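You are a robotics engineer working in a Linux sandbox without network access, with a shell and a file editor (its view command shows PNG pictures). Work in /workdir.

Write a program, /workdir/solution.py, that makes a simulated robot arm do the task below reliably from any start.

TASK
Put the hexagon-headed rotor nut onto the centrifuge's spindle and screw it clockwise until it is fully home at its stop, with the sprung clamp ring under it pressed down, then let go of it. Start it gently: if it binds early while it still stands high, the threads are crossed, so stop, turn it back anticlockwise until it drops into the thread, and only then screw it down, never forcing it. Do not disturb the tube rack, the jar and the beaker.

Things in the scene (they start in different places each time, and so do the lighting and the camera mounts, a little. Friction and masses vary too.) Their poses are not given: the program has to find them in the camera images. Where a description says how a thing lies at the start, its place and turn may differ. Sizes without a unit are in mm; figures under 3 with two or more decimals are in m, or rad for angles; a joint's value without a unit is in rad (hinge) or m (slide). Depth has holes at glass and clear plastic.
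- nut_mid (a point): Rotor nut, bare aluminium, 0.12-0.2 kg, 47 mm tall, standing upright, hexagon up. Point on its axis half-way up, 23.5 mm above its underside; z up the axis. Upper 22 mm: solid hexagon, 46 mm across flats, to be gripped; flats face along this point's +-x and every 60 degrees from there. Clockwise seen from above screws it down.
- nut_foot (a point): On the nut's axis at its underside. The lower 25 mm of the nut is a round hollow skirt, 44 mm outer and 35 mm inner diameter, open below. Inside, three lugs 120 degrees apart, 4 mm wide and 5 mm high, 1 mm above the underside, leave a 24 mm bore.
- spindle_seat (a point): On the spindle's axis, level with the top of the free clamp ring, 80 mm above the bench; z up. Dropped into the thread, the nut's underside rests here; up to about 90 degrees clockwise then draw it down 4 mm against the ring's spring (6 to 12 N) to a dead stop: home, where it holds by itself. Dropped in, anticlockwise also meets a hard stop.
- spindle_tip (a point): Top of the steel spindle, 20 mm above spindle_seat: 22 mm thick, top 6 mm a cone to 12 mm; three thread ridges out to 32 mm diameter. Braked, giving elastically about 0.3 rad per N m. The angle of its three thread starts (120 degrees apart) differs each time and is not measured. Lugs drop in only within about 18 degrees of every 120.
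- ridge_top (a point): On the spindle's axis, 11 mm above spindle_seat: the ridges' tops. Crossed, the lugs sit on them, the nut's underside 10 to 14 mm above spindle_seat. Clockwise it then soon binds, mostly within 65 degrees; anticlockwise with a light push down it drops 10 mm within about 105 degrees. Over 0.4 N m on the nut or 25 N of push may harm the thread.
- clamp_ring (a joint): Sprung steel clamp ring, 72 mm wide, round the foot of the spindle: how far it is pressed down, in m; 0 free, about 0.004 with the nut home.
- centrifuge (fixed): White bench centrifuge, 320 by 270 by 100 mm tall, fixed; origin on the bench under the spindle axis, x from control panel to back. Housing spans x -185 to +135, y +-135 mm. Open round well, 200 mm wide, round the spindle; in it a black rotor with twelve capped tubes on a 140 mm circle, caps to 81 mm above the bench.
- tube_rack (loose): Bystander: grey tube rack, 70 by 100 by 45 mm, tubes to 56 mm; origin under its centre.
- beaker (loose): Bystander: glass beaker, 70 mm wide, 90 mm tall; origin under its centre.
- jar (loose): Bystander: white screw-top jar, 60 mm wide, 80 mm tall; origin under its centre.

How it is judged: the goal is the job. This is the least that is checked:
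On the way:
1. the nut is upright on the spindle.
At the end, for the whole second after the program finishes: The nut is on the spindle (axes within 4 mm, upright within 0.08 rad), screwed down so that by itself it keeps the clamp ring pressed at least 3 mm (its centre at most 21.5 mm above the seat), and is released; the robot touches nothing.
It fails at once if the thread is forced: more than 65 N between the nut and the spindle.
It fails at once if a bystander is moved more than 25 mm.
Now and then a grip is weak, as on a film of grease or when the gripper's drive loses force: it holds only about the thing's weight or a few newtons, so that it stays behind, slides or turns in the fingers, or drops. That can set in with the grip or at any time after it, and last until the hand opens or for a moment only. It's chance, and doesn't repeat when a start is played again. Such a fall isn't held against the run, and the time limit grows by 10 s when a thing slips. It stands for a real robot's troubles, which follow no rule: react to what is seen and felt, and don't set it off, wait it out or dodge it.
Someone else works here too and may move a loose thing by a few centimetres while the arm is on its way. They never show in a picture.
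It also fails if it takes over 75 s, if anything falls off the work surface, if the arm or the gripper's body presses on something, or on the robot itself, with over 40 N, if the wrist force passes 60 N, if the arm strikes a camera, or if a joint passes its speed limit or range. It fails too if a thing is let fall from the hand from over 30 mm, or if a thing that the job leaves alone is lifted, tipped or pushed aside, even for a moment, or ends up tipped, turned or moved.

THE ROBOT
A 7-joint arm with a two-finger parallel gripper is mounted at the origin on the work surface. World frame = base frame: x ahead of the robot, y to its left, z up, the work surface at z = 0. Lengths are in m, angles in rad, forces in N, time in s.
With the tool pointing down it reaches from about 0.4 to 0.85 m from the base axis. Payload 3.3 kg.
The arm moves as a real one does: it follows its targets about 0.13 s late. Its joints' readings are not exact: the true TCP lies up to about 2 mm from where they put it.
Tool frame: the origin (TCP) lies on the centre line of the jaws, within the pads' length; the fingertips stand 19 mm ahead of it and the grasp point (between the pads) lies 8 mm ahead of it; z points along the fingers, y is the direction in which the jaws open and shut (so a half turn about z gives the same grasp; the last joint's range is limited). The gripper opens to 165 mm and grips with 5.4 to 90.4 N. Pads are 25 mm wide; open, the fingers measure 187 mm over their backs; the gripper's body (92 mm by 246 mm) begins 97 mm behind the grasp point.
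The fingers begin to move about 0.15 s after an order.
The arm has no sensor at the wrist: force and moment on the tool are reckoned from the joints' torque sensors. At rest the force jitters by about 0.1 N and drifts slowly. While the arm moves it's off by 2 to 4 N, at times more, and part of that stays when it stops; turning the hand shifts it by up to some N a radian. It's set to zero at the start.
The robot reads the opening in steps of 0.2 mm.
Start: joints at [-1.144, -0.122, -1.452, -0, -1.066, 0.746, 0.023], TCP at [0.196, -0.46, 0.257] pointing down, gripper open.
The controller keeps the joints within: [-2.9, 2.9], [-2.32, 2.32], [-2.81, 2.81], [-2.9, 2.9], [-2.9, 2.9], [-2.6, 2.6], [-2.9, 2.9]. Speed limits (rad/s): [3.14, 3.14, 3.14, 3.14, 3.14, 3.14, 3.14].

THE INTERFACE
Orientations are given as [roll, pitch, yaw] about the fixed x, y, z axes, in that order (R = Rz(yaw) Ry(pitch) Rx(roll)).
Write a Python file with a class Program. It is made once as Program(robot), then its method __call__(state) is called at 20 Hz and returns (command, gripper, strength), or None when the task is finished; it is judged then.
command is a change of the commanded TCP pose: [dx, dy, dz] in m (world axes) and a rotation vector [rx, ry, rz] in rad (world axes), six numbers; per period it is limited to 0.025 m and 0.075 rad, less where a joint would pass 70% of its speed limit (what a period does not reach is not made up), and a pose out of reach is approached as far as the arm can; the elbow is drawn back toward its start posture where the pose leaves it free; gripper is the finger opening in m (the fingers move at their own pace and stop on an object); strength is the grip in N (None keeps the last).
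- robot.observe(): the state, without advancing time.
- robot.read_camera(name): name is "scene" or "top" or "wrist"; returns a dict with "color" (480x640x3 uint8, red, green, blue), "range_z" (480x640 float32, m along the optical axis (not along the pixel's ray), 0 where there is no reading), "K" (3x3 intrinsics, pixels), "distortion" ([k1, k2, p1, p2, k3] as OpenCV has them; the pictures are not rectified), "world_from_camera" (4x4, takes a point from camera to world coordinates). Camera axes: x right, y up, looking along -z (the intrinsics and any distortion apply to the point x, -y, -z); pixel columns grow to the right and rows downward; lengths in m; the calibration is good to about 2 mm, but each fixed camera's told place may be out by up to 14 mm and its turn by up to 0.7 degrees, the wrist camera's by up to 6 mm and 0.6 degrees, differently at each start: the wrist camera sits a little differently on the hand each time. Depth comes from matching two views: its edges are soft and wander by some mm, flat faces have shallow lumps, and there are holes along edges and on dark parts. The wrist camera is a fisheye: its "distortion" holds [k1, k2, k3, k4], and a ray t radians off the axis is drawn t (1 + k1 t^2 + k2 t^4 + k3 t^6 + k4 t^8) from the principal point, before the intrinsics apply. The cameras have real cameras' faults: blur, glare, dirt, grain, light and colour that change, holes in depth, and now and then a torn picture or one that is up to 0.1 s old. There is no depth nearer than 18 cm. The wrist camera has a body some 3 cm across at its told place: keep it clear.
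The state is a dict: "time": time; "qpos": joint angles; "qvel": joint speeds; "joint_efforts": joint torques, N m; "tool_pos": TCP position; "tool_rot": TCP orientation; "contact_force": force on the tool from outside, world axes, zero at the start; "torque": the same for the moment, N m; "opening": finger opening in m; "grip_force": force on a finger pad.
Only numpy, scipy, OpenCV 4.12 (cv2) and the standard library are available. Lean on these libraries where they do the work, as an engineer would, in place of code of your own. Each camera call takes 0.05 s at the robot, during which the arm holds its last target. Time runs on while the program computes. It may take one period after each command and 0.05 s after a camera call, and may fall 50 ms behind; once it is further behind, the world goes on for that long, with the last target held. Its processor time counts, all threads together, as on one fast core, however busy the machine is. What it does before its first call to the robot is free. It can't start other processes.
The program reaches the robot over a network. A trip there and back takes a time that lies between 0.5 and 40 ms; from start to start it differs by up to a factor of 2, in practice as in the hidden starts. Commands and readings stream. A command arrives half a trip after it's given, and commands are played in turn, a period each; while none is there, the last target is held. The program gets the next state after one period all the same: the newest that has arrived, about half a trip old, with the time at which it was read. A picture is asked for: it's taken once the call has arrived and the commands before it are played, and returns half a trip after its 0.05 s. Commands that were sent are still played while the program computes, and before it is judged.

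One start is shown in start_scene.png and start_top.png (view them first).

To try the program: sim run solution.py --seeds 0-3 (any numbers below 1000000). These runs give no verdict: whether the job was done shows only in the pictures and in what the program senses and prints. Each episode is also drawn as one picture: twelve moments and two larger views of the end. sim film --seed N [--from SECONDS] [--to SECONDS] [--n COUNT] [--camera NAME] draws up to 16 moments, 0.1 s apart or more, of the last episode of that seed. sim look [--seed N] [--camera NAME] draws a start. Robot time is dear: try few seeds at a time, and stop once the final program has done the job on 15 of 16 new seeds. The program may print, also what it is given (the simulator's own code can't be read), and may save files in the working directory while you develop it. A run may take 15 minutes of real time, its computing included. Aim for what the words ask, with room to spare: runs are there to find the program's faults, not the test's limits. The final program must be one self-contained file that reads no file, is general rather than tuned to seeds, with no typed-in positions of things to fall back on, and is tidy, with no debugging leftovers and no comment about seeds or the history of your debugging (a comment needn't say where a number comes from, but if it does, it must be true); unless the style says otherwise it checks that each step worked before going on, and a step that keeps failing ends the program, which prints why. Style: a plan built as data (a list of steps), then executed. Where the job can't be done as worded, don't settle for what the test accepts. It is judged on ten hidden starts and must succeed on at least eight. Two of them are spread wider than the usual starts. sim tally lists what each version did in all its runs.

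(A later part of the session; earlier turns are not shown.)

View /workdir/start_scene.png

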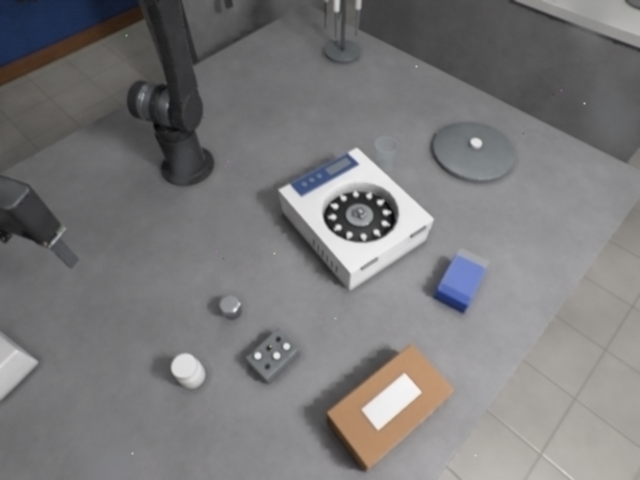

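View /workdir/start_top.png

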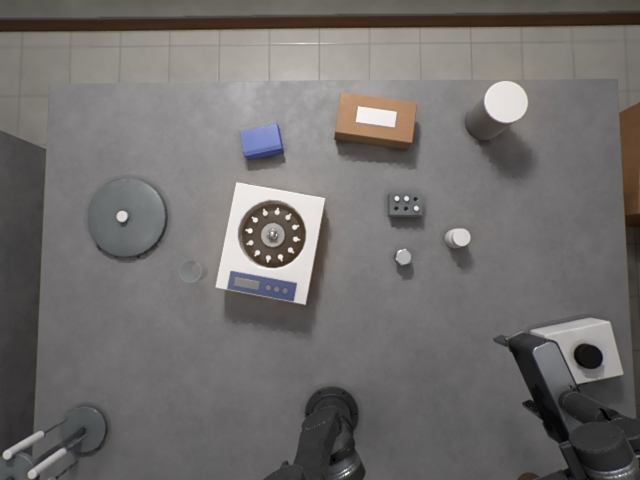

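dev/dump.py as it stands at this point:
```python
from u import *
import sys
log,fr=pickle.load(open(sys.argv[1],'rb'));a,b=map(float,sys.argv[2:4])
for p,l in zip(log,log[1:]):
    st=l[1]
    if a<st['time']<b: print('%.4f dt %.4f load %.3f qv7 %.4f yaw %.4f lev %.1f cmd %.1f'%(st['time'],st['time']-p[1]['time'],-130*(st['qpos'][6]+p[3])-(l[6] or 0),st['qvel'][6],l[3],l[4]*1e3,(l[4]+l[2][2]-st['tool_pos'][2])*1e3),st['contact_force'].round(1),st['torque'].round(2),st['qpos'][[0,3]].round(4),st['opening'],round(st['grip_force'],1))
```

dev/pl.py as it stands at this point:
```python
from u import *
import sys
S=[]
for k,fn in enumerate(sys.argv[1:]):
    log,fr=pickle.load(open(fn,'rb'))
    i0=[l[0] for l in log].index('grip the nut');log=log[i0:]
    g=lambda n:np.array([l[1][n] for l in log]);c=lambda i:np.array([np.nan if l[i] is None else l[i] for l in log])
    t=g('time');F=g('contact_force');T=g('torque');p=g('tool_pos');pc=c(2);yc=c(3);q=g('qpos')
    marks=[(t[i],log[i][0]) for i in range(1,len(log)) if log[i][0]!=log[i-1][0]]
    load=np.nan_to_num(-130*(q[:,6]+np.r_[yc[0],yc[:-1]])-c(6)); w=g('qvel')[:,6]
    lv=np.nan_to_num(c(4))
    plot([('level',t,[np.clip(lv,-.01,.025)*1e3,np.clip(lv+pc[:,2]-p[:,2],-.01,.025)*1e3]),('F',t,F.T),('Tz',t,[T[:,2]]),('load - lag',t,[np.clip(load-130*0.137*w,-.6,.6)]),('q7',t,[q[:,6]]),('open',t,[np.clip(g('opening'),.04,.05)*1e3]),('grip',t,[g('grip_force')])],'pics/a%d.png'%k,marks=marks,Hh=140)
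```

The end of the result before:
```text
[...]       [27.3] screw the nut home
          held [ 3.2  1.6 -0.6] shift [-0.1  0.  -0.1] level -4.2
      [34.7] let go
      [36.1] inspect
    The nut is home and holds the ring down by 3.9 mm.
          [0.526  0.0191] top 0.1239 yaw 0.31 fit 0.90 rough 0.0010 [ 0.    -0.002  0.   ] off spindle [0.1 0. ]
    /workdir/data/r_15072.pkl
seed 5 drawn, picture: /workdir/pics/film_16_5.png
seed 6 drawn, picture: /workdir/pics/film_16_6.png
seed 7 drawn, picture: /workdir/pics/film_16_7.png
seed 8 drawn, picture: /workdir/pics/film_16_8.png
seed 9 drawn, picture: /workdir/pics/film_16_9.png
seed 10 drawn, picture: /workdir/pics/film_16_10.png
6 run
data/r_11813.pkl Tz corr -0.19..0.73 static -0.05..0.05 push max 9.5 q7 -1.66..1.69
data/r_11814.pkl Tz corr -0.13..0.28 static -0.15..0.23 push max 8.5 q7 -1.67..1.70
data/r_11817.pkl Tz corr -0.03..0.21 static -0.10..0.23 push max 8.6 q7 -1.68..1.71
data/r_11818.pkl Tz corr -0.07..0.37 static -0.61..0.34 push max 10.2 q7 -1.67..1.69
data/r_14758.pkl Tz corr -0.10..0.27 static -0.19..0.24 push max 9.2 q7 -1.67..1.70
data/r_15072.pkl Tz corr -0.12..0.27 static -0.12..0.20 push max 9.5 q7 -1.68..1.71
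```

```bash
cd /workdir; python3 dev/dump.py data/r_11818.pkl 23.2 26.6 | cut -c1-150; echo; python3 dev/dump.py data/r_11813.pkl 21.2 23.6| cut -c1-150;echo; python3 dev/dump.py data/r_11813.pkl 27.4 30.2| cut -c1-150; python3 dev/pl.py data/r_11813.pkl
```

View /workdir/pics/a0.png

```text
23.2083 dt 0.0500 load -0.008 qv7 -0.0001 yaw 3.0805 lev 13.3 cmd 11.5 [5.2 0.7 8.2] [-0.04 -0.02  0.35] [ 0.1576 -0.0001] 0.045901 40.0
23.2583 dt 0.0500 load -0.008 qv7 -0.0002 yaw 3.0805 lev 13.3 cmd 11.5 [5.2 0.6 8.2] [-0.03 -0.    0.33] [ 0.1577 -0.0001] 0.045901 40.0
23.3083 dt 0.0500 load -0.012 qv7 -0.0000 yaw 3.0805 lev 13.3 cmd 11.5 [5.1 0.7 8.2] [-0.02  0.01  0.33] [ 0.1576 -0.0001] 0.045901 40.0
23.3583 dt 0.0500 load -0.009 qv7 -0.0004 yaw 3.0805 lev 13.3 cmd 11.6 [5.1 0.7 8.2] [-0.03  0.01  0.33] [ 0.1576 -0.0001] 0.045901 40.0
23.4083 dt 0.0500 load -0.004 qv7 0.0001 yaw 3.1005 lev 13.4 cmd 11.7 [5.1 0.6 8.2] [-0.01  0.01  0.34] [ 0.1576 -0.0001] 0.045901 40.0
23.5250 dt 0.1167 load -2.606 qv7 -0.0005 yaw 3.1205 lev 13.4 cmd 11.7 [5.2 0.5 8.1] [-0.03 -0.    0.34] [ 0.1577 -0.0001] 0.045901 40.0
23.5750 dt 0.0500 load -5.162 qv7 -0.0138 yaw 3.1405 lev 13.4 cmd 11.7 [5.1 0.6 8.2] [-0.02  0.    0.33] [ 0.1576 -0.0001] 0.045901 40.0
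23.6250 dt 0.0500 load -6.463 qv7 -0.2675 yaw 3.1605 lev 13.4 cmd 11.7 [4.4 0.3 7. ] [0.04 0.04 0.24] [ 0.1577 -0.0001] 0.045901 40.0
23.6750 dt 0.0500 load -7.088 qv7 -0.3316 yaw 3.1805 lev 13.4 cmd 11.7 [ 5.8 -0.1  7.4] [ 0.02 -0.    0.27] [ 0.1576 -0.0002] 0.045901 40.0
23.7250 dt 0.0500 load -7.382 qv7 -0.3671 yaw 3.2005 lev 13.4 cmd 11.7 [5.7 0.8 7.6] [0.03 0.   0.32] [ 0.1577 -0.0002] 0.045901 40.0
23.7750 dt 0.0500 load -7.533 qv7 -0.3834 yaw 3.2205 lev 13.4 cmd 11.8 [6.1 1.4 8.2] [ 0.01 -0.04  0.38] [ 0.1576 -0.0003] 0.045901 40.0
23.8250 dt 0.0500 load -7.612 qv7 -0.3914 yaw 3.2405 lev 13.4 cmd 11.8 [6.5 1.3 8.5] [ 0.01 -0.04  0.39] [ 0.1576 -0.0004] 0.045901 40.0
23.8750 dt 0.0500 load -7.642 qv7 -0.3958 yaw 3.2605 lev 13.4 cmd 11.9 [6.5 0.9 8.4] [ 0.02 -0.02  0.36] [ 0.1576 -0.0004] 0.045901 40.0
23.9250 dt 0.0500 load -7.661 qv7 -0.3977 yaw 3.2805 lev 13.4 cmd 12.0 [7.2 0.2 9. ] [-0.01 -0.07  0.34] [ 0.1576 -0.0005] 0.045901 40.0
23.9750 dt 0.0500 load -7.668 qv7 -0.3980 yaw 3.3005 lev 13.4 cmd 12.0 [6.9 0.4 8.2] [ 0.03 -0.01  0.31] [ 0.1576 -0.0005] 0.045901 40.0
24.0250 dt 0.0500 load -7.677 qv7 -0.3982 yaw 3.3205 lev 13.4 cmd 12.1 [7.1 0.1 9. ] [ 0.   -0.08  0.29] [ 0.1577 -0.0005] 0.045901 40.0
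24.0750 dt 0.0500 load -7.680 qv7 -0.3992 yaw 3.3405 lev 13.4 cmd 12.2 [8.4 1.9 8.3] [ 0.03 -0.04  0.47] [ 0.1576 -0.0006] 0.045901 40.0
24.1250 dt 0.0500 load -7.682 qv7 -0.3991 yaw 3.3605 lev 13.5 cmd 12.3 [7.9 0.9 8.8] [-0.01 -0.06  0.39] [ 0.1576 -0.0006] 0.045901 40.0
24.1750 dt 0.0500 load -7.680 qv7 -0.3994 yaw 3.3805 lev 13.4 cmd 12.4 [6.4 1.3 8.5] [-0.01 -0.06  0.35] [ 0.1577 -0.0006] 0.045901 40.0
24.2250 dt 0.0500 load -7.683 qv7 -0.3996 yaw 3.4005 lev 13.4 cmd 12.4 [6.4 1.7 7.5] [0.02 0.01 0.36] [ 0.1577 -0.0006] 0.045901 40.0
24.2750 dt 0.0500 load -7.684 qv7 -0.3995 yaw 3.4205 lev 13.4 cmd 12.4 [7.8 2.4 8.4] [-0.03 -0.1   0.47] [ 0.1577 -0.0007] 0.045901 40.0
24.3250 dt 0.0500 load -7.681 qv7 -0.3990 yaw 3.4405 lev 13.4 cmd 12.4 [7.1 1.8 7.6] [-0.01 -0.04  0.39] [ 0.1576 -0.0007] 0.045901 40.0
24.3750 dt 0.0500 load -7.688 qv7 -0.3992 yaw 3.4605 lev 13.4 cmd 12.4 [6.5 1.6 6.5] [0.01 0.01 0.33] [ 0.1576 -0.0007] 0.045901 40.0
24.4250 dt 0.0500 load -7.687 qv7 -0.4002 yaw 3.4805 lev 13.4 cmd 12.4 [8.1 1.5 7.2] [-0.04 -0.09  0.35] [ 0.1575 -0.0007] 0.045901 40.0
24.4750 dt 0.0500 load -7.680 qv7 -0.3999 yaw 3.5005 lev 13.4 cmd 12.4 [8.1 2.  8. ] [-0.08 -0.21  0.4 ] [ 0.1575 -0.0007] 0.045901 40.0
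24.5250 dt 0.0500 load -7.683 qv7 -0.3994 yaw 3.5205 lev 13.4 cmd 12.4 [7.6 1.9 6.2] [-0.02 -0.1   0.37] [ 0.1574 -0.0007] 0.045901 40.0
24.5750 dt 0.0500 load -7.680 qv7 -0.3990 yaw 3.5405 lev 13.3 cmd 12.4 [8.2 1.9 5.4] [-0.02 -0.1   0.36] [ 0.1572 -0.0007] 0.045901 40.0
24.6250 dt 0.0500 load -7.675 qv7 -0.4005 yaw 3.5605 lev 13.3 cmd 12.4 [7.4 2.1 4. ] [ 0.01 -0.02  0.36] [ 0.1571 -0.0008] 0.045901 40.0
24.6750 dt 0.0500 load -7.674 qv7 -0.4005 yaw 3.5805 lev 13.3 cmd 12.3 [7.6 1.1 3.5] [-0.02 -0.04  0.29] [ 0.1568 -0.0007] 0.045901 40.0
24.7250 dt 0.0500 load -7.672 qv7 -0.4004 yaw 3.6005 lev 13.3 cmd 12.2 [7.3 2.9 3. ] [ 0.04 -0.01  0.41] [ 0.1564 -0.0007] 0.045901 40.0
24.7750 dt 0.0500 load -7.687 qv7 -0.3966 yaw 3.6205 lev 13.3 cmd 12.1 [7.6 2.4 3.3] [ 0.11 -0.02  0.33] [ 0.1561 -0.0006] 0.045901 40.0
24.8250 dt 0.0500 load -7.688 qv7 -0.4003 yaw 3.6405 lev 13.3 cmd 11.9 [8.3 2.8 3.2] [ 0.06 -0.02  0.38] [ 0.156  -0.0007] 0.045901 40.0
24.8750 dt 0.0500 load -7.690 qv7 -0.4002 yaw 3.6605 lev 13.3 cmd 11.7 [8.4 2.2 2.2] [ 0.06 -0.02  0.32] [ 0.1561 -0.0007] 0.045901 40.0
24.9250 dt 0.0500 load -7.684 qv7 -0.4008 yaw 3.6805 lev 13.2 cmd 11.5 [8.2 3.  1.8] [ 0.04 -0.03  0.37] [ 0.1561 -0.0007] 0.045901 40.0
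24.9750 dt 0.0500 load -7.681 qv7 -0.4000 yaw 3.7005 lev 13.0 cmd 11.3 [8.6 4.1 2.1] [ 0.03 -0.06  0.46] [ 0.156  -0.0007] 0.045901 40.0
25.0250 dt 0.0500 load -7.689 qv7 -0.3992 yaw 3.7205 lev 12.9 cmd 11.1 [8.9 3.1 2.5] [ 0.01 -0.12  0.35] [ 0.1561 -0.0007] 0.045901 40.0
25.0750 dt 0.0500 load -7.559 qv7 -0.4200 yaw 3.7405 lev 12.2 cmd 10.6 [ 8.1  4.5 -1.6] [ 0.1  -0.01  0.44] [ 0.1563 -0.0006] 0.045901 40.0
25.1250 dt 0.0500 load -7.440 qv7 -0.4140 yaw 3.7605 lev 11.6 cmd 10.1 [ 8.   3.3 -1.5] [ 0.01 -0.07  0.34] [ 0.1565 -0.0007] 0.045901 40.0
25.1750 dt 0.0500 load -7.382 qv7 -0.4078 yaw 3.7805 lev 11.2 cmd 9.6 [ 8.4  3.2 -0.7] [ 0.   -0.07  0.31] [ 0.1568 -0.0007] 0.045901 40.0
25.2250 dt 0.0500 load -7.339 qv7 -0.4050 yaw 3.8005 lev 10.7 cmd 9.1 [ 8.3  3.1 -1.1] [ 0.01 -0.03  0.3 ] [ 0.157  -0.0007] 0.045901 40.0
25.2750 dt 0.0500 load -7.319 qv7 -0.4027 yaw 3.8205 lev 10.3 cmd 8.6 [ 8.7  4.  -0.6] [ 0.01 -0.08  0.36] [ 0.1571 -0.0007] 0.045901 40.0
25.3250 dt 0.0500 load -7.563 qv7 -0.3058 yaw 3.7765 lev 10.1 cmd 8.3 [8.5 3.4 1.7] [ 0.01 -0.07  0.3 ] [ 0.157  -0.0006] 0.045901 40.0
25.3750 dt 0.0500 load 0.600 qv7 -0.3683 yaw 3.7765 lev 10.0 cmd 8.3 [8.5 3.  3.9] [ 0.01 -0.04  0.25] [ 0.1571 -0.0007] 0.045901 40.0
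25.4250 dt 0.0500 load 2.096 qv7 -0.0827 yaw 3.7765 lev 10.0 cmd 8.3 [7.8 2.8 5.3] [ 0.02 -0.    0.22] [ 0.1571 -0.0007] 0.045901 40.0
25.4750 dt 0.0500 load 1.455 qv7 0.1175 yaw 3.7765 lev 10.0 cmd 8.3 [7.8 3.9 6.3] [ 0.01 -0.01  0.32] [ 0.157  -0.0007] 0.045901 40.0
25.5250 dt 0.0500 load 0.808 qv7 0.0783 yaw 3.7765 lev 10.0 cmd 8.3 [8.4 4.3 6.9] [ 0.01 -0.03  0.37] [ 0.1571 -0.0007] 0.045901 40.0
25.5750 dt 0.0500 load 0.421 qv7 0.0428 yaw 3.7765 lev 10.0 cmd 8.3 [8.  2.8 7. ] [-0.   -0.05  0.25] [ 0.1571 -0.0007] 0.045901 40.0
25.6250 dt 0.0500 load 0.219 qv7 0.0203 yaw 3.7765 lev 10.0 cmd 8.3 [8.2 3.  6.7] [ 0.   -0.03  0.26] [ 0.1571 -0.0007] 0.045901 40.0
25.6750 dt 0.0500 load 0.116 qv7 0.0116 yaw 3.7765 lev 10.0 cmd 8.3 [8.2 2.8 6.8] [ 0.02 -0.02  0.26] [ 0.157  -0.0007] 0.045901 40.0
25.7250 dt 0.0500 load 0.076 qv7 0.0051 yaw 3.7765 lev 10.0 cmd 8.3 [8.2 2.9 6.7] [ 0.   -0.02  0.27] [ 0.1571 -0.0007] 0.045901 40.0
25.7750 dt 0.0500 load 0.054 qv7 0.0021 yaw 3.7765 lev 10.0 cmd 8.3 [8.1 3.1 6.7] [-0.01 -0.03  0.28] [ 0.1571 -0.0007] 0.045901 40.0
25.8250 dt 0.0500 load 0.037 qv7 0.0007 yaw 3.8165 lev 10.0 cmd 8.3 [8.2 3.  6.7] [-0.   -0.02  0.28] [ 0.1571 -0.0007] 0.045901 40.0
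25.8750 dt 0.0500 load -5.171 qv7 -0.0009 yaw 3.8165 lev 10.0 cmd 8.3 [8.2 3.  6.7] [ 0.   -0.02  0.27] [ 0.1571 -0.0007] 0.045901 40.0
25.9250 dt 0.0500 load -4.625 qv7 -0.1064 yaw 3.8165 lev 10.0 cmd 8.3 [8.2 3.1 7.1] [ 0.01 -0.07  0.26] [ 0.1571 -0.0007] 0.045901 40.0
25.9750 dt 0.0500 load -2.978 qv7 -0.2298 yaw 3.8165 lev 10.0 cmd 8.3 [8.4 3.2 7.6] [ 0.02 -0.11  0.24] [ 0.1571 -0.0007] 0.045901 40.0
26.0250 dt 0.0500 load -1.813 qv7 -0.1310 yaw 3.8165 lev 10.0 cmd 8.3 [7.8 3.  7.3] [ 0.03 -0.09  0.21] [ 0.1571 -0.0007] 0.045901 40.0
26.0750 dt 0.0500 load -1.192 qv7 -0.0677 yaw 3.8165 lev 10.0 cmd 8.3 [7.2 2.6 7.2] [ 0.03 -0.09  0.19] [ 0.1571 -0.0007] 0.045901 40.0
26.1250 dt 0.0500 load -0.873 qv7 -0.0324 yaw 3.8165 lev 10.0 cmd 8.3 [7.6 3.2 7.2] [ 0.04 -0.08  0.22] [ 0.157  -0.0007] 0.045901 40.0
26.1750 dt 0.0500 load -0.721 qv7 -0.0166 yaw 3.8165 lev 10.0 cmd 8.3 [7.8 3.3 7.2] [ 0.04 -0.07  0.24] [ 0.157  -0.0007] 0.045901 40.0
26.2250 dt 0.0500 load -0.653 qv7 -0.0071 yaw 3.8165 lev 10.0 cmd 8.3 [7.9 3.4 7.1] [ 0.04 -0.06  0.23] [ 0.1571 -0.0007] 0.045901 40.0
26.2750 dt 0.0500 load -0.611 qv7 -0.0036 yaw 3.8165 lev 10.0 cmd 8.3 [8.1 3.4 7. ] [ 0.04 -0.05  0.23] [ 0.1571 -0.0007] 0.045901 40.0
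26.3250 dt 0.0500 load -0.597 qv7 -0.0013 yaw 3.7865 lev 10.0 cmd 8.3 [8.3 3.5 7.1] [ 0.05 -0.07  0.24] [ 0.1571 -0.0007] 0.045901 40.0
26.3750 dt 0.0500 load 3.313 qv7 0.0004 yaw 3.7865 lev 10.0 cmd 8.3 [8.5 3.4 7. ] [ 0.03 -0.07  0.23] [ 0.1571 -0.0007] 0.045901 40.0
26.4250 dt 0.0500 load 2.797 qv7 0.1147 yaw 3.7865 lev 10.0 cmd 8.3 [7.9 3.9 7.1] [ 0.02 -0.06  0.32] [ 0.1571 -0.0007] 0.045901 40.0
26.4750 dt 0.0500 load 1.826 qv7 0.1732 yaw 3.7865 lev 10.0 cmd 8.3 [9.  3.8 6.9] [ 0.01 -0.04  0.31] [ 0.1571 -0.0007] 0.045901 40.0
26.5250 dt 0.0500 load 0.957 qv7 0.0984 yaw 3.7865 lev 10.0 cmd 8.3 [8.7 4.1 6.7] [ 0.02 -0.02  0.34] [ 0.1571 -0.0007] 0.045901 40.0
26.5750 dt 0.0500 load 0.485 qv7 0.0503 yaw 3.7865 lev 10.0 cmd 8.3 [8.3 3.8 6.8] [ 0.01 -0.03  0.33] [ 0.1571 -0.0007] 0.045901 40.0

21.2333 dt 0.0500 load -0.008 qv7 -0.0002 yaw 2.9619 lev 12.7 cmd 10.5 [ 0.4 -3.4  0.5] [-1.37 -0.25 -0.21] [0.0375 0.    ] 0.046098 39.6
21.2833 dt 0.0500 load -0.004 qv7 -0.0008 yaw 2.9619 lev 12.2 cmd 10.0 [ 0.  -3.4  0.7] [-1.39 -0.15 -0.28] [0.0374 0.    ] 0.046098 39.6
21.3333 dt 0.0500 load -0.002 qv7 0.0002 yaw 2.9619 lev 11.7 cmd 9.5 [-0.3 -2.8  0.2] [-1.12 -0.01 -0.3 ] [0.0374 0.    ] 0.046098 39.6
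21.3833 dt 0.0500 load -0.004 qv7 -0.0000 yaw 2.9619 lev 11.2 cmd 9.0 [-0.3 -2.6  0.2] [-1.03 -0.02 -0.27] [0.0374 0.    ] 0.046098 39.6
21.4333 dt 0.0500 load -0.001 qv7 -0.0004 yaw 2.9619 lev 10.8 cmd 8.5 [-0.4 -2.1  0.2] [-0.91  0.02 -0.26] [0.0374 0.    ] 0.046098 39.6
21.4833 dt 0.0500 load -0.002 qv7 0.0002 yaw 2.9619 lev 10.2 cmd 8.0 [-0.1 -2.2  0.4] [-0.97 -0.11 -0.19] [0.0374 0.    ] 0.046098 39.6
21.5333 dt 0.0500 load -0.008 qv7 0.0005 yaw 2.9619 lev 9.7 cmd 7.5 [-0.3 -2.5  0.9] [-0.92  0.03 -0.25] [ 0.0374 -0.    ] 0.046098 39.6
21.5833 dt 0.0500 load -0.004 qv7 0.0012 yaw 2.9619 lev 9.6 cmd 7.0 [-0.6 -2.5  2. ] [-0.96  0.1  -0.3 ] [ 0.0374 -0.    ] 0.046098 39.6
21.6333 dt 0.0500 load -0.010 qv7 0.0013 yaw 2.9619 lev 9.4 cmd 6.5 [-0.2 -2.7  3.3] [-1.09 -0.03 -0.25] [ 0.0374 -0.0001] 0.046098 39.6
21.6833 dt 0.0500 load -0.000 qv7 0.0011 yaw 2.9619 lev 9.2 cmd 6.3 [-0.5 -2.6  4.4] [-1.06  0.03 -0.29] [0.0375 0.    ] 0.046098 39.6
21.7333 dt 0.0500 load -0.000 qv7 -0.0005 yaw 2.9619 lev 9.0 cmd 6.3 [-0.9 -2.5  5.3] [-1.    0.14 -0.34] [ 0.0375 -0.    ] 0.046098 39.6
21.7833 dt 0.0500 load 0.003 qv7 -0.0016 yaw 2.9619 lev 7.9 cmd 5.8 [-0.8 -1.4  0.6] [-0.74  0.11 -0.27] [0.0375 0.0001] 0.046098 39.6
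21.8333 dt 0.0500 load 0.006 qv7 -0.0012 yaw 2.9619 lev 6.9 cmd 5.3 [-0.6 -1.3  0.1] [-0.52  0.22 -0.26] [0.0376 0.0001] 0.046098 39.6
21.8833 dt 0.0500 load 0.010 qv7 0.0000 yaw 2.9619 lev 6.5 cmd 4.8 [-0.7 -1.1  0.9] [-0.42  0.2  -0.25] [0.0376 0.0001] 0.046098 39.6
21.9333 dt 0.0500 load 0.008 qv7 0.0002 yaw 2.9619 lev 6.2 cmd 4.3 [-1.  -1.   1.5] [-0.43  0.26 -0.27] [0.0375 0.0001] 0.046098 39.6
21.9833 dt 0.0500 load 0.015 qv7 -0.0011 yaw 2.9619 lev 6.0 cmd 3.8 [-0.6 -1.4  0.8] [-0.51  0.17 -0.24] [0.0376 0.0001] 0.046098 39.6
22.0333 dt 0.0500 load 0.008 qv7 -0.0003 yaw 2.9619 lev 5.4 cmd 3.3 [-0.6 -2.2  0.5] [-0.86  0.11 -0.34] [0.0376 0.0001] 0.046098 39.6
22.0833 dt 0.0500 load 0.004 qv7 -0.0010 yaw 2.9819 lev 4.5 cmd 2.6 [-0.5 -1.5  0.7] [-0.72  0.11 -0.32] [0.0375 0.0001] 0.046098 39.6
22.2167 dt 0.1334 load -2.594 qv7 0.0001 yaw 2.9819 lev 3.4 cmd 2.1 [-0.4 -1.  -0.2] [-0.39  0.14 -0.28] [0.0376 0.0001] 0.046098 39.6
22.2667 dt 0.0500 load -2.244 qv7 -0.1274 yaw 2.9819 lev 3.2 cmd 1.6 [-0.5 -0.8  0.3] [-0.4   0.13 -0.3 ] [0.0375 0.    ] 0.046098 39.6
22.3167 dt 0.0500 load -1.354 qv7 -0.1236 yaw 2.9819 lev 3.0 cmd 1.1 [-0.5 -1.3  0.9] [-0.69  0.03 -0.32] [0.0376 0.0001] 0.046098 39.6
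22.3667 dt 0.0500 load -0.712 qv7 -0.0737 yaw 2.9819 lev 2.6 cmd 0.6 [ 0.1 -1.8  1.4] [-0.95 -0.16 -0.28] [0.0375 0.0001] 0.046098 39.6
22.4167 dt 0.0500 load -0.363 qv7 -0.0379 yaw 2.9819 lev 2.1 cmd 0.1 [-0.1 -1.9  1.1] [-0.95 -0.09 -0.36] [0.0375 0.0001] 0.046098 39.6
22.4667 dt 0.0500 load -0.185 qv7 -0.0182 yaw 2.9819 lev 1.6 cmd -0.4 [-0.5 -2.4  0.5] [-1.05  0.07 -0.49] [0.0375 0.0001] 0.046098 39.6
22.5167 dt 0.0500 load -0.113 qv7 -0.0061 yaw 2.9819 lev 1.1 cmd -0.9 [-1.4 -2.9 -0.5] [-1.02  0.37 -0.55] [0.0375 0.    ] 0.046098 39.6
22.5667 dt 0.0500 load -0.073 qv7 -0.0064 yaw 2.9819 lev 0.4 cmd -1.4 [-1.8 -3.  -0.9] [-1.03  0.48 -0.57] [ 0.0374 -0.    ] 0.046098 39.6
22.6167 dt 0.0500 load -0.048 qv7 -0.0024 yaw 2.9819 lev -0.1 cmd -1.9 [-2.  -2.2 -0.3] [-0.88  0.5  -0.53] [0.0373 0.    ] 0.046098 39.6
22.6667 dt 0.0500 load -0.040 qv7 -0.0016 yaw 2.9819 lev -0.2 cmd -2.3 [-1.4 -2.2  2.2] [-0.86  0.36 -0.44] [ 0.0374 -0.0001] 0.046098 39.6
22.7167 dt 0.0500 load -0.047 qv7 -0.0008 yaw 2.9819 lev -0.2 cmd -2.5 [-1.5 -2.2  3.9] [-0.77  0.34 -0.43] [0.0374 0.    ] 0.046098 39.6
22.7667 dt 0.0500 load -0.042 qv7 0.0000 yaw 2.9819 lev -0.4 cmd -2.7 [-1.5 -1.8  4.2] [-0.69  0.35 -0.42] [0.0374 0.    ] 0.046098 39.6
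22.8167 dt 0.0500 load -0.041 qv7 -0.0005 yaw 2.9819 lev -0.7 cmd -2.9 [-2.  -1.9  4.5] [-0.71  0.47 -0.44] [0.0373 0.    ] 0.046098 39.6
22.8667 dt 0.0500 load -0.042 qv7 -0.0000 yaw 2.9694 lev -0.9 cmd -3.0 [-1.4 -2.3  4.3] [-0.72  0.32 -0.32] [0.0374 0.    ] 0.046098 39.6
22.9917 dt 0.1250 load 1.585 qv7 -0.0012 yaw 2.9569 lev -1.5 cmd -3.0 [-2.5 -2.5  5.3] [-0.83  0.56 -0.41] [ 0.0374 -0.    ] 0.046098 39.6
23.0417 dt 0.0500 load 3.132 qv7 0.0773 yaw 2.9444 lev -1.7 cmd -3.1 [-2.2 -2.7  5.1] [-0.84  0.54 -0.39] [ 0.0373 -0.0001] 0.046098 39.6
23.0917 dt 0.0500 load 3.951 qv7 0.1576 yaw 2.9319 lev -1.9 cmd -3.2 [-2.2 -2.3  5.1] [-0.69  0.63 -0.43] [ 0.0373 -0.    ] 0.046098 39.6
23.1417 dt 0.0500 load 4.390 qv7 0.2029 yaw 2.9194 lev -2.0 cmd -3.3 [-2.  -3.7  5.3] [-1.14  0.58 -0.53] [0.0374 0.    ] 0.046098 39.6
23.1917 dt 0.0500 load 4.605 qv7 0.2270 yaw 2.9069 lev -2.0 cmd -3.3 [-1.4 -2.8  6.9] [-1.16  0.29 -0.38] [ 0.0374 -0.0001] 0.046098 39.6
23.2417 dt 0.0500 load 4.712 qv7 0.2385 yaw 2.8944 lev -2.1 cmd -3.3 [-1.2 -2.6  6.8] [-1.06  0.25 -0.32] [ 0.0373 -0.    ] 0.046098 39.6
23.2917 dt 0.0500 load 4.762 qv7 0.2449 yaw 2.8819 lev -2.1 cmd -3.3 [-2.8 -1.7  6.3] [-0.7   0.84 -0.59] [ 0.0374 -0.    ] 0.046098 39.6
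23.3417 dt 0.0500 load 4.786 qv7 0.2474 yaw 2.8694 lev -2.0 cmd -3.3 [-1.9 -2.   6.7] [-0.9   0.52 -0.45] [ 0.0374 -0.    ] 0.046098 39.6
23.3917 dt 0.0500 load 4.800 qv7 0.2485 yaw 2.8569 lev -2.1 cmd -3.3 [-2.  -3.1  7.9] [-1.41  0.48 -0.54] [ 0.0373 -0.    ] 0.046098 39.6
23.4417 dt 0.0500 load 4.808 qv7 0.2490 yaw 2.8444 lev -2.1 cmd -3.3 [-1.3 -2.3  6.4] [-0.87  0.4  -0.38] [ 0.0374 -0.    ] 0.046098 39.6
23.4917 dt 0.0500 load 4.807 qv7 0.2499 yaw 2.8319 lev -2.1 cmd -3.3 [-1.7 -2.8  6.8] [-1.11  0.47 -0.46] [ 0.0373 -0.    ] 0.046098 39.6
23.5417 dt 0.0500 load 4.810 qv7 0.2494 yaw 2.8194 lev -2.0 cmd -3.4 [-1.6 -2.9  5.2] [-0.86  0.56 -0.46] [ 0.0374 -0.    ] 0.046098 39.6
23.5917 dt 0.0500 load 4.812 qv7 0.2503 yaw 2.8069 lev -2.0 cmd -3.4 [-1.6 -2.6  5.9] [-0.91  0.53 -0.44] [ 0.0373 -0.    ] 0.046098 39.6

27.4417 dt 0.0500 load 4.747 qv7 0.2498 yaw 1.8444 lev -4.1 cmd -5.0 [ 0.6 -0.1  6.6] [-0.04 -0.05  0.16] [ 0.0372 -0.    ] 0.046098 39.6
27.4917 dt 0.0500 load 4.750 qv7 0.2493 yaw 1.8319 lev -4.2 cmd -5.0 [ 0.8 -0.6  6.7] [-0.22 -0.1   0.26] [ 0.0371 -0.    ] 0.046098 39.6
27.5417 dt 0.0500 load 4.747 qv7 0.2496 yaw 1.8194 lev -4.2 cmd -5.0 [ 1.  -0.2  6.8] [-0.15 -0.17  0.25] [ 0.0372 -0.    ] 0.046098 39.6
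27.5917 dt 0.0500 load 4.752 qv7 0.2492 yaw 1.8069 lev -4.2 cmd -5.0 [ 1.3 -0.5  6.6] [-0.16 -0.26  0.32] [ 0.0371 -0.    ] 0.046098 39.6
27.6417 dt 0.0500 load 4.752 qv7 0.2493 yaw 1.7944 lev -4.2 cmd -5.0 [ 0.5 -0.8  6.9] [-0.34 -0.01  0.25] [0.0372 0.    ] 0.046098 39.6
27.6917 dt 0.0500 load 4.749 qv7 0.2497 yaw 1.7819 lev -4.2 cmd -5.0 [ 0.8 -0.8  6.6] [-0.24 -0.09  0.27] [ 0.0372 -0.    ] 0.046098 39.6
27.7417 dt 0.0500 load 4.748 qv7 0.2492 yaw 1.7694 lev -4.2 cmd -5.0 [ 1.1 -0.6  5.9] [-0.05 -0.32  0.28] [ 0.0372 -0.    ] 0.046098 39.6
27.7917 dt 0.0500 load 4.747 qv7 0.2490 yaw 1.7569 lev -4.2 cmd -5.0 [ 1.2 -0.1  6.3] [-0.01 -0.32  0.27] [0.0372 0.    ] 0.046098 39.6
27.8417 dt 0.0500 load 4.750 qv7 0.2492 yaw 1.7444 lev -4.2 cmd -5.0 [ 0.5 -1.2  6.2] [-0.32 -0.06  0.29] [0.0372 0.    ] 0.046098 39.6
27.8917 dt 0.0500 load 4.748 qv7 0.2491 yaw 1.7319 lev -4.2 cmd -5.0 [ 0.7 -0.7  6.1] [-0.15 -0.18  0.26] [ 0.0371 -0.    ] 0.046098 39.6
27.9417 dt 0.0500 load 4.753 qv7 0.2487 yaw 1.7194 lev -4.2 cmd -5.0 [ 0.9 -0.4  7.1] [-0.16 -0.1   0.25] [ 0.0371 -0.    ] 0.046098 39.6
27.9917 dt 0.0500 load 4.761 qv7 0.2478 yaw 1.7069 lev -4.2 cmd -5.0 [ 1.3 -0.3  7.7] [-0.11 -0.21  0.33] [ 0.0371 -0.    ] 0.046098 39.6
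28.0417 dt 0.0500 load 4.784 qv7 0.2462 yaw 1.6944 lev -4.2 cmd -5.0 [-0.5 -0.8  8.3] [-0.32  0.32  0.26] [ 0.037 -0.   ] 0.046098 39.6
28.0917 dt 0.0500 load 4.806 qv7 0.2469 yaw 1.6819 lev -4.1 cmd -5.0 [ 0.2 -0.5  7.6] [-0.12 -0.03  0.4 ] [ 0.037 -0.   ] 0.046098 39.6
28.1417 dt 0.0500 load 4.829 qv7 0.2467 yaw 1.6694 lev -4.2 cmd -5.0 [-1.1 -0.5  7. ] [0.04 0.14 0.3 ] [ 0.0371 -0.    ] 0.046098 39.6
28.1917 dt 0.0500 load 4.849 qv7 0.2459 yaw 1.6569 lev -4.2 cmd -5.0 [-1.6 -0.1  7.9] [0.08 0.36 0.32] [0.0372 0.0001] 0.046098 39.7
28.2417 dt 0.0500 load 4.876 qv7 0.2456 yaw 1.6444 lev -4.2 cmd -5.0 [-0.3 -0.1  8.4] [ 0.05 -0.07  0.59] [0.0372 0.    ] 0.046098 39.7
28.2917 dt 0.0500 load 4.906 qv7 0.2438 yaw 1.6719 lev -4.2 cmd -5.0 [-0.9  0.6  8.4] [0.26 0.17 0.44] [0.0372 0.    ] 0.046098 39.7
28.3417 dt 0.0500 load -0.260 qv7 0.2439 yaw 1.6719 lev -4.2 cmd -5.0 [-0.8  0.3  8.5] [0.14 0.15 0.52] [0.0372 0.    ] 0.046098 39.7
28.3917 dt 0.0500 load -1.133 qv7 -0.0050 yaw 1.6719 lev -4.2 cmd -5.0 [-1.5  1.   9.5] [0.16 0.54 0.34] [0.0372 0.0001] 0.046098 39.7
28.4417 dt 0.0500 load -0.899 qv7 -0.0685 yaw 1.6719 lev -4.3 cmd -5.0 [-1.5  0.6  9.9] [0.05 0.55 0.34] [0.0371 0.0001] 0.046098 39.7
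28.4917 dt 0.0500 load -0.477 qv7 -0.0528 yaw 1.6719 lev -4.2 cmd -5.0 [-1.5  0.8  9.7] [0.11 0.54 0.31] [0.0372 0.0001] 0.046098 39.7
28.5417 dt 0.0500 load -0.224 qv7 -0.0293 yaw 1.6719 lev -4.2 cmd -5.0 [-1.3  0.8 10. ] [0.06 0.53 0.32] [0.0371 0.0001] 0.046098 39.6
28.5917 dt 0.0500 load -0.081 qv7 -0.0155 yaw 1.6719 lev -4.2 cmd -4.9 [-1.6  0.9 10.1] [0.1  0.65 0.26] [0.0371 0.    ] 0.046098 39.6
28.6417 dt 0.0500 load -0.016 qv7 -0.0072 yaw 1.6719 lev -4.2 cmd -4.9 [-1.8  1.1 10.1] [0.17 0.67 0.21] [0.0372 0.0001] 0.046098 39.6
28.6917 dt 0.0500 load 0.023 qv7 -0.0022 yaw 1.6719 lev -4.2 cmd -4.8 [-1.9  1.1 10.1] [0.17 0.7  0.19] [0.0372 0.0001] 0.046098 39.6
28.7417 dt 0.0500 load 0.037 qv7 -0.0005 yaw 1.6719 lev -4.2 cmd -4.8 [-1.8  1.1 10.1] [0.15 0.69 0.22] [0.0372 0.    ] 0.046098 39.6
28.7917 dt 0.0500 load 0.045 qv7 -0.0009 yaw 1.6319 lev -4.2 cmd -4.7 [-1.7  0.9 10. ] [0.14 0.68 0.22] [0.0372 0.    ] 0.046098 39.6
28.8417 dt 0.0500 load 5.249 qv7 -0.0006 yaw 1.6319 lev -4.2 cmd -4.7 [-1.6  0.9 10. ] [0.12 0.63 0.24] [0.0372 0.0001] 0.046098 39.6
28.8917 dt 0.0500 load 4.681 qv7 0.2409 yaw 1.6319 lev -4.2 cmd -4.7 [-2.3  1.1  9.6] [0.22 0.78 0.22] [0.0372 0.0001] 0.046098 39.7
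28.9417 dt 0.0500 load 2.947 qv7 0.2420 yaw 1.6319 lev -4.2 cmd -4.7 [-1.1  0.8  8.9] [0.21 0.35 0.44] [0.0371 0.0001] 0.046098 39.7
28.9917 dt 0.0500 load 1.695 qv7 0.1439 yaw 1.6319 lev -4.2 cmd -4.7 [-1.5  0.6  8.2] [0.26 0.34 0.42] [0.0372 0.    ] 0.046098 39.7
29.0417 dt 0.0500 load 1.005 qv7 0.0757 yaw 1.6319 lev -4.2 cmd -4.7 [-1.2  0.5  8.7] [0.14 0.32 0.48] [0.0371 0.0001] 0.046098 39.7
29.0917 dt 0.0500 load 0.653 qv7 0.0371 yaw 1.6319 lev -4.2 cmd -4.7 [-1.   0.3  8.5] [0.15 0.23 0.53] [0.0372 0.0001] 0.046098 39.7
29.1417 dt 0.0500 load 0.477 qv7 0.0195 yaw 1.6319 lev -4.2 cmd -4.7 [-1.1  0.4  8.3] [0.19 0.24 0.49] [0.0372 0.    ] 0.046098 39.7
29.1917 dt 0.0500 load 0.396 qv7 0.0079 yaw 1.6319 lev -4.1 cmd -4.7 [-1.   0.3  8.7] [0.12 0.23 0.55] [0.0372 0.0001] 0.046098 39.7
29.2417 dt 0.0500 load 0.359 qv7 0.0051 yaw 1.6319 lev -4.2 cmd -4.7 [-0.8  0.5  8.8] [0.16 0.21 0.55] [0.0372 0.0001] 0.046098 39.7
29.2917 dt 0.0500 load 0.342 qv7 0.0040 yaw 1.6619 lev -4.2 cmd -4.7 [-0.8  0.6  8.8] [0.15 0.21 0.53] [0.0372 0.0001] 0.046098 39.7
29.3417 dt 0.0500 load -3.569 qv7 -0.0001 yaw 1.6619 lev -4.2 cmd -4.7 [-0.9  0.5  8.9] [0.15 0.24 0.54] [0.0372 0.0001] 0.046098 39.7
29.3917 dt 0.0500 load -3.188 qv7 -0.1755 yaw 1.6619 lev -4.2 cmd -4.7 [-1.   0.6  8.8] [0.15 0.25 0.44] [0.0373 0.0001] 0.046098 39.7
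29.4417 dt 0.0500 load -1.891 qv7 -0.1824 yaw 1.6619 lev -4.2 cmd -4.7 [-1.   0.5  8.4] [0.19 0.2  0.4 ] [0.0372 0.0001] 0.046098 39.7
29.4917 dt 0.0500 load -0.952 qv7 -0.1076 yaw 1.6619 lev -4.2 cmd -4.7 [-1.1  0.3  9.2] [0.02 0.34 0.42] [0.0372 0.0001] 0.046098 39.7
29.5417 dt 0.0500 load -0.432 qv7 -0.0569 yaw 1.6619 lev -4.2 cmd -4.7 [-1.4 -0.1  8.9] [-0.07  0.43  0.42] [0.0372 0.0001] 0.046098 39.7
29.5917 dt 0.0500 load -0.174 qv7 -0.0277 yaw 1.6619 lev -4.2 cmd -4.7 [-1.5  0.   8.9] [-0.01  0.43  0.4 ] [0.0372 0.0001] 0.046098 39.7
29.6417 dt 0.0500 load -0.046 qv7 -0.0137 yaw 1.6619 lev -4.2 cmd -4.7 [-1.5  0.1  8.9] [-0.02  0.46  0.39] [0.0371 0.0001] 0.046098 39.7
29.6917 dt 0.0500 load 0.019 qv7 -0.0066 yaw 1.6619 lev -4.2 cmd -4.7 [-1.7  0.1  9. ] [-0.01  0.5   0.36] [0.0372 0.0001] 0.046098 39.7
29.7417 dt 0.0500 load -0.047 qv7 0.0323 yaw 1.6619 lev -4.3 cmd -4.7 [ 0.2 -1.3  1.3] [-0.33  0.01  0.13] [ 0.0371 -0.0001] 0.048068 0.0
29.7917 dt 0.0500 load -0.233 qv7 0.0180 yaw 1.6619 lev -5.2 cmd -4.7 [ 0.6 -0.1  0.6] [-0.2  -0.02  0.11] [0.0369 0.    ] 0.056735999999999995 0.0
29.8417 dt 0.0500 load -0.281 qv7 -0.0075 yaw 1.6619 lev -5.5 cmd -4.7 [ 0.4 -0.6  1.2] [-0.37  0.11  0.14] [0.0366 0.0001] 0.068359 0.0
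29.8917 dt 0.0500 load -0.223 qv7 -0.0087 yaw 1.6619 lev -5.5 cmd -4.7 [ 1.  -0.8  0.5] [-0.28 -0.25  0.27] [0.0365 0.0001] 0.074663 0.0
29.9417 dt 0.0500 load -0.159 qv7 -0.0067 yaw 1.6619 lev -5.5 cmd -4.7 [ 1.1 -1.   0.8] [-0.39 -0.21  0.29] [0.0364 0.0001] 0.07683 0.0
29.9917 dt 0.0500 load -0.131 qv7 -0.0057 yaw 1.6619 lev -5.5 cmd -4.7 [ 1.6 -1.1  1.2] [-0.47 -0.32  0.39] [0.0363 0.0001] 0.07761799999999999 0.0
30.0417 dt 0.0500 load -0.093 qv7 -0.0041 yaw 1.6619 lev -5.5 cmd -4.7 [ 1.7 -0.7  1.1] [-0.36 -0.34  0.36] [0.0363 0.    ] 0.077815 0.0
30.0917 dt 0.0500 load -0.062 qv7 -0.0039 yaw 1.6619 lev -5.5 cmd -4.7 [ 1.6 -0.5  1.2] [-0.33 -0.33  0.31] [0.0363 0.0001] 0.078012 0.0
30.1417 dt 0.0500 load -0.043 qv7 -0.0038 yaw 1.6619 lev -5.5 cmd -4.7 [ 1.8 -0.8  0.9] [-0.35 -0.4   0.36] [0.0363 0.0002] 0.078012 0.0
30.1917 dt 0.0500 load -0.025 qv7 -0.0024 yaw 1.6619 lev -5.5 cmd -4.7 [ 2.  -0.9  0.7] [-0.38 -0.49  0.42] [0.0364 0.0003] 0.078012 0.0
```

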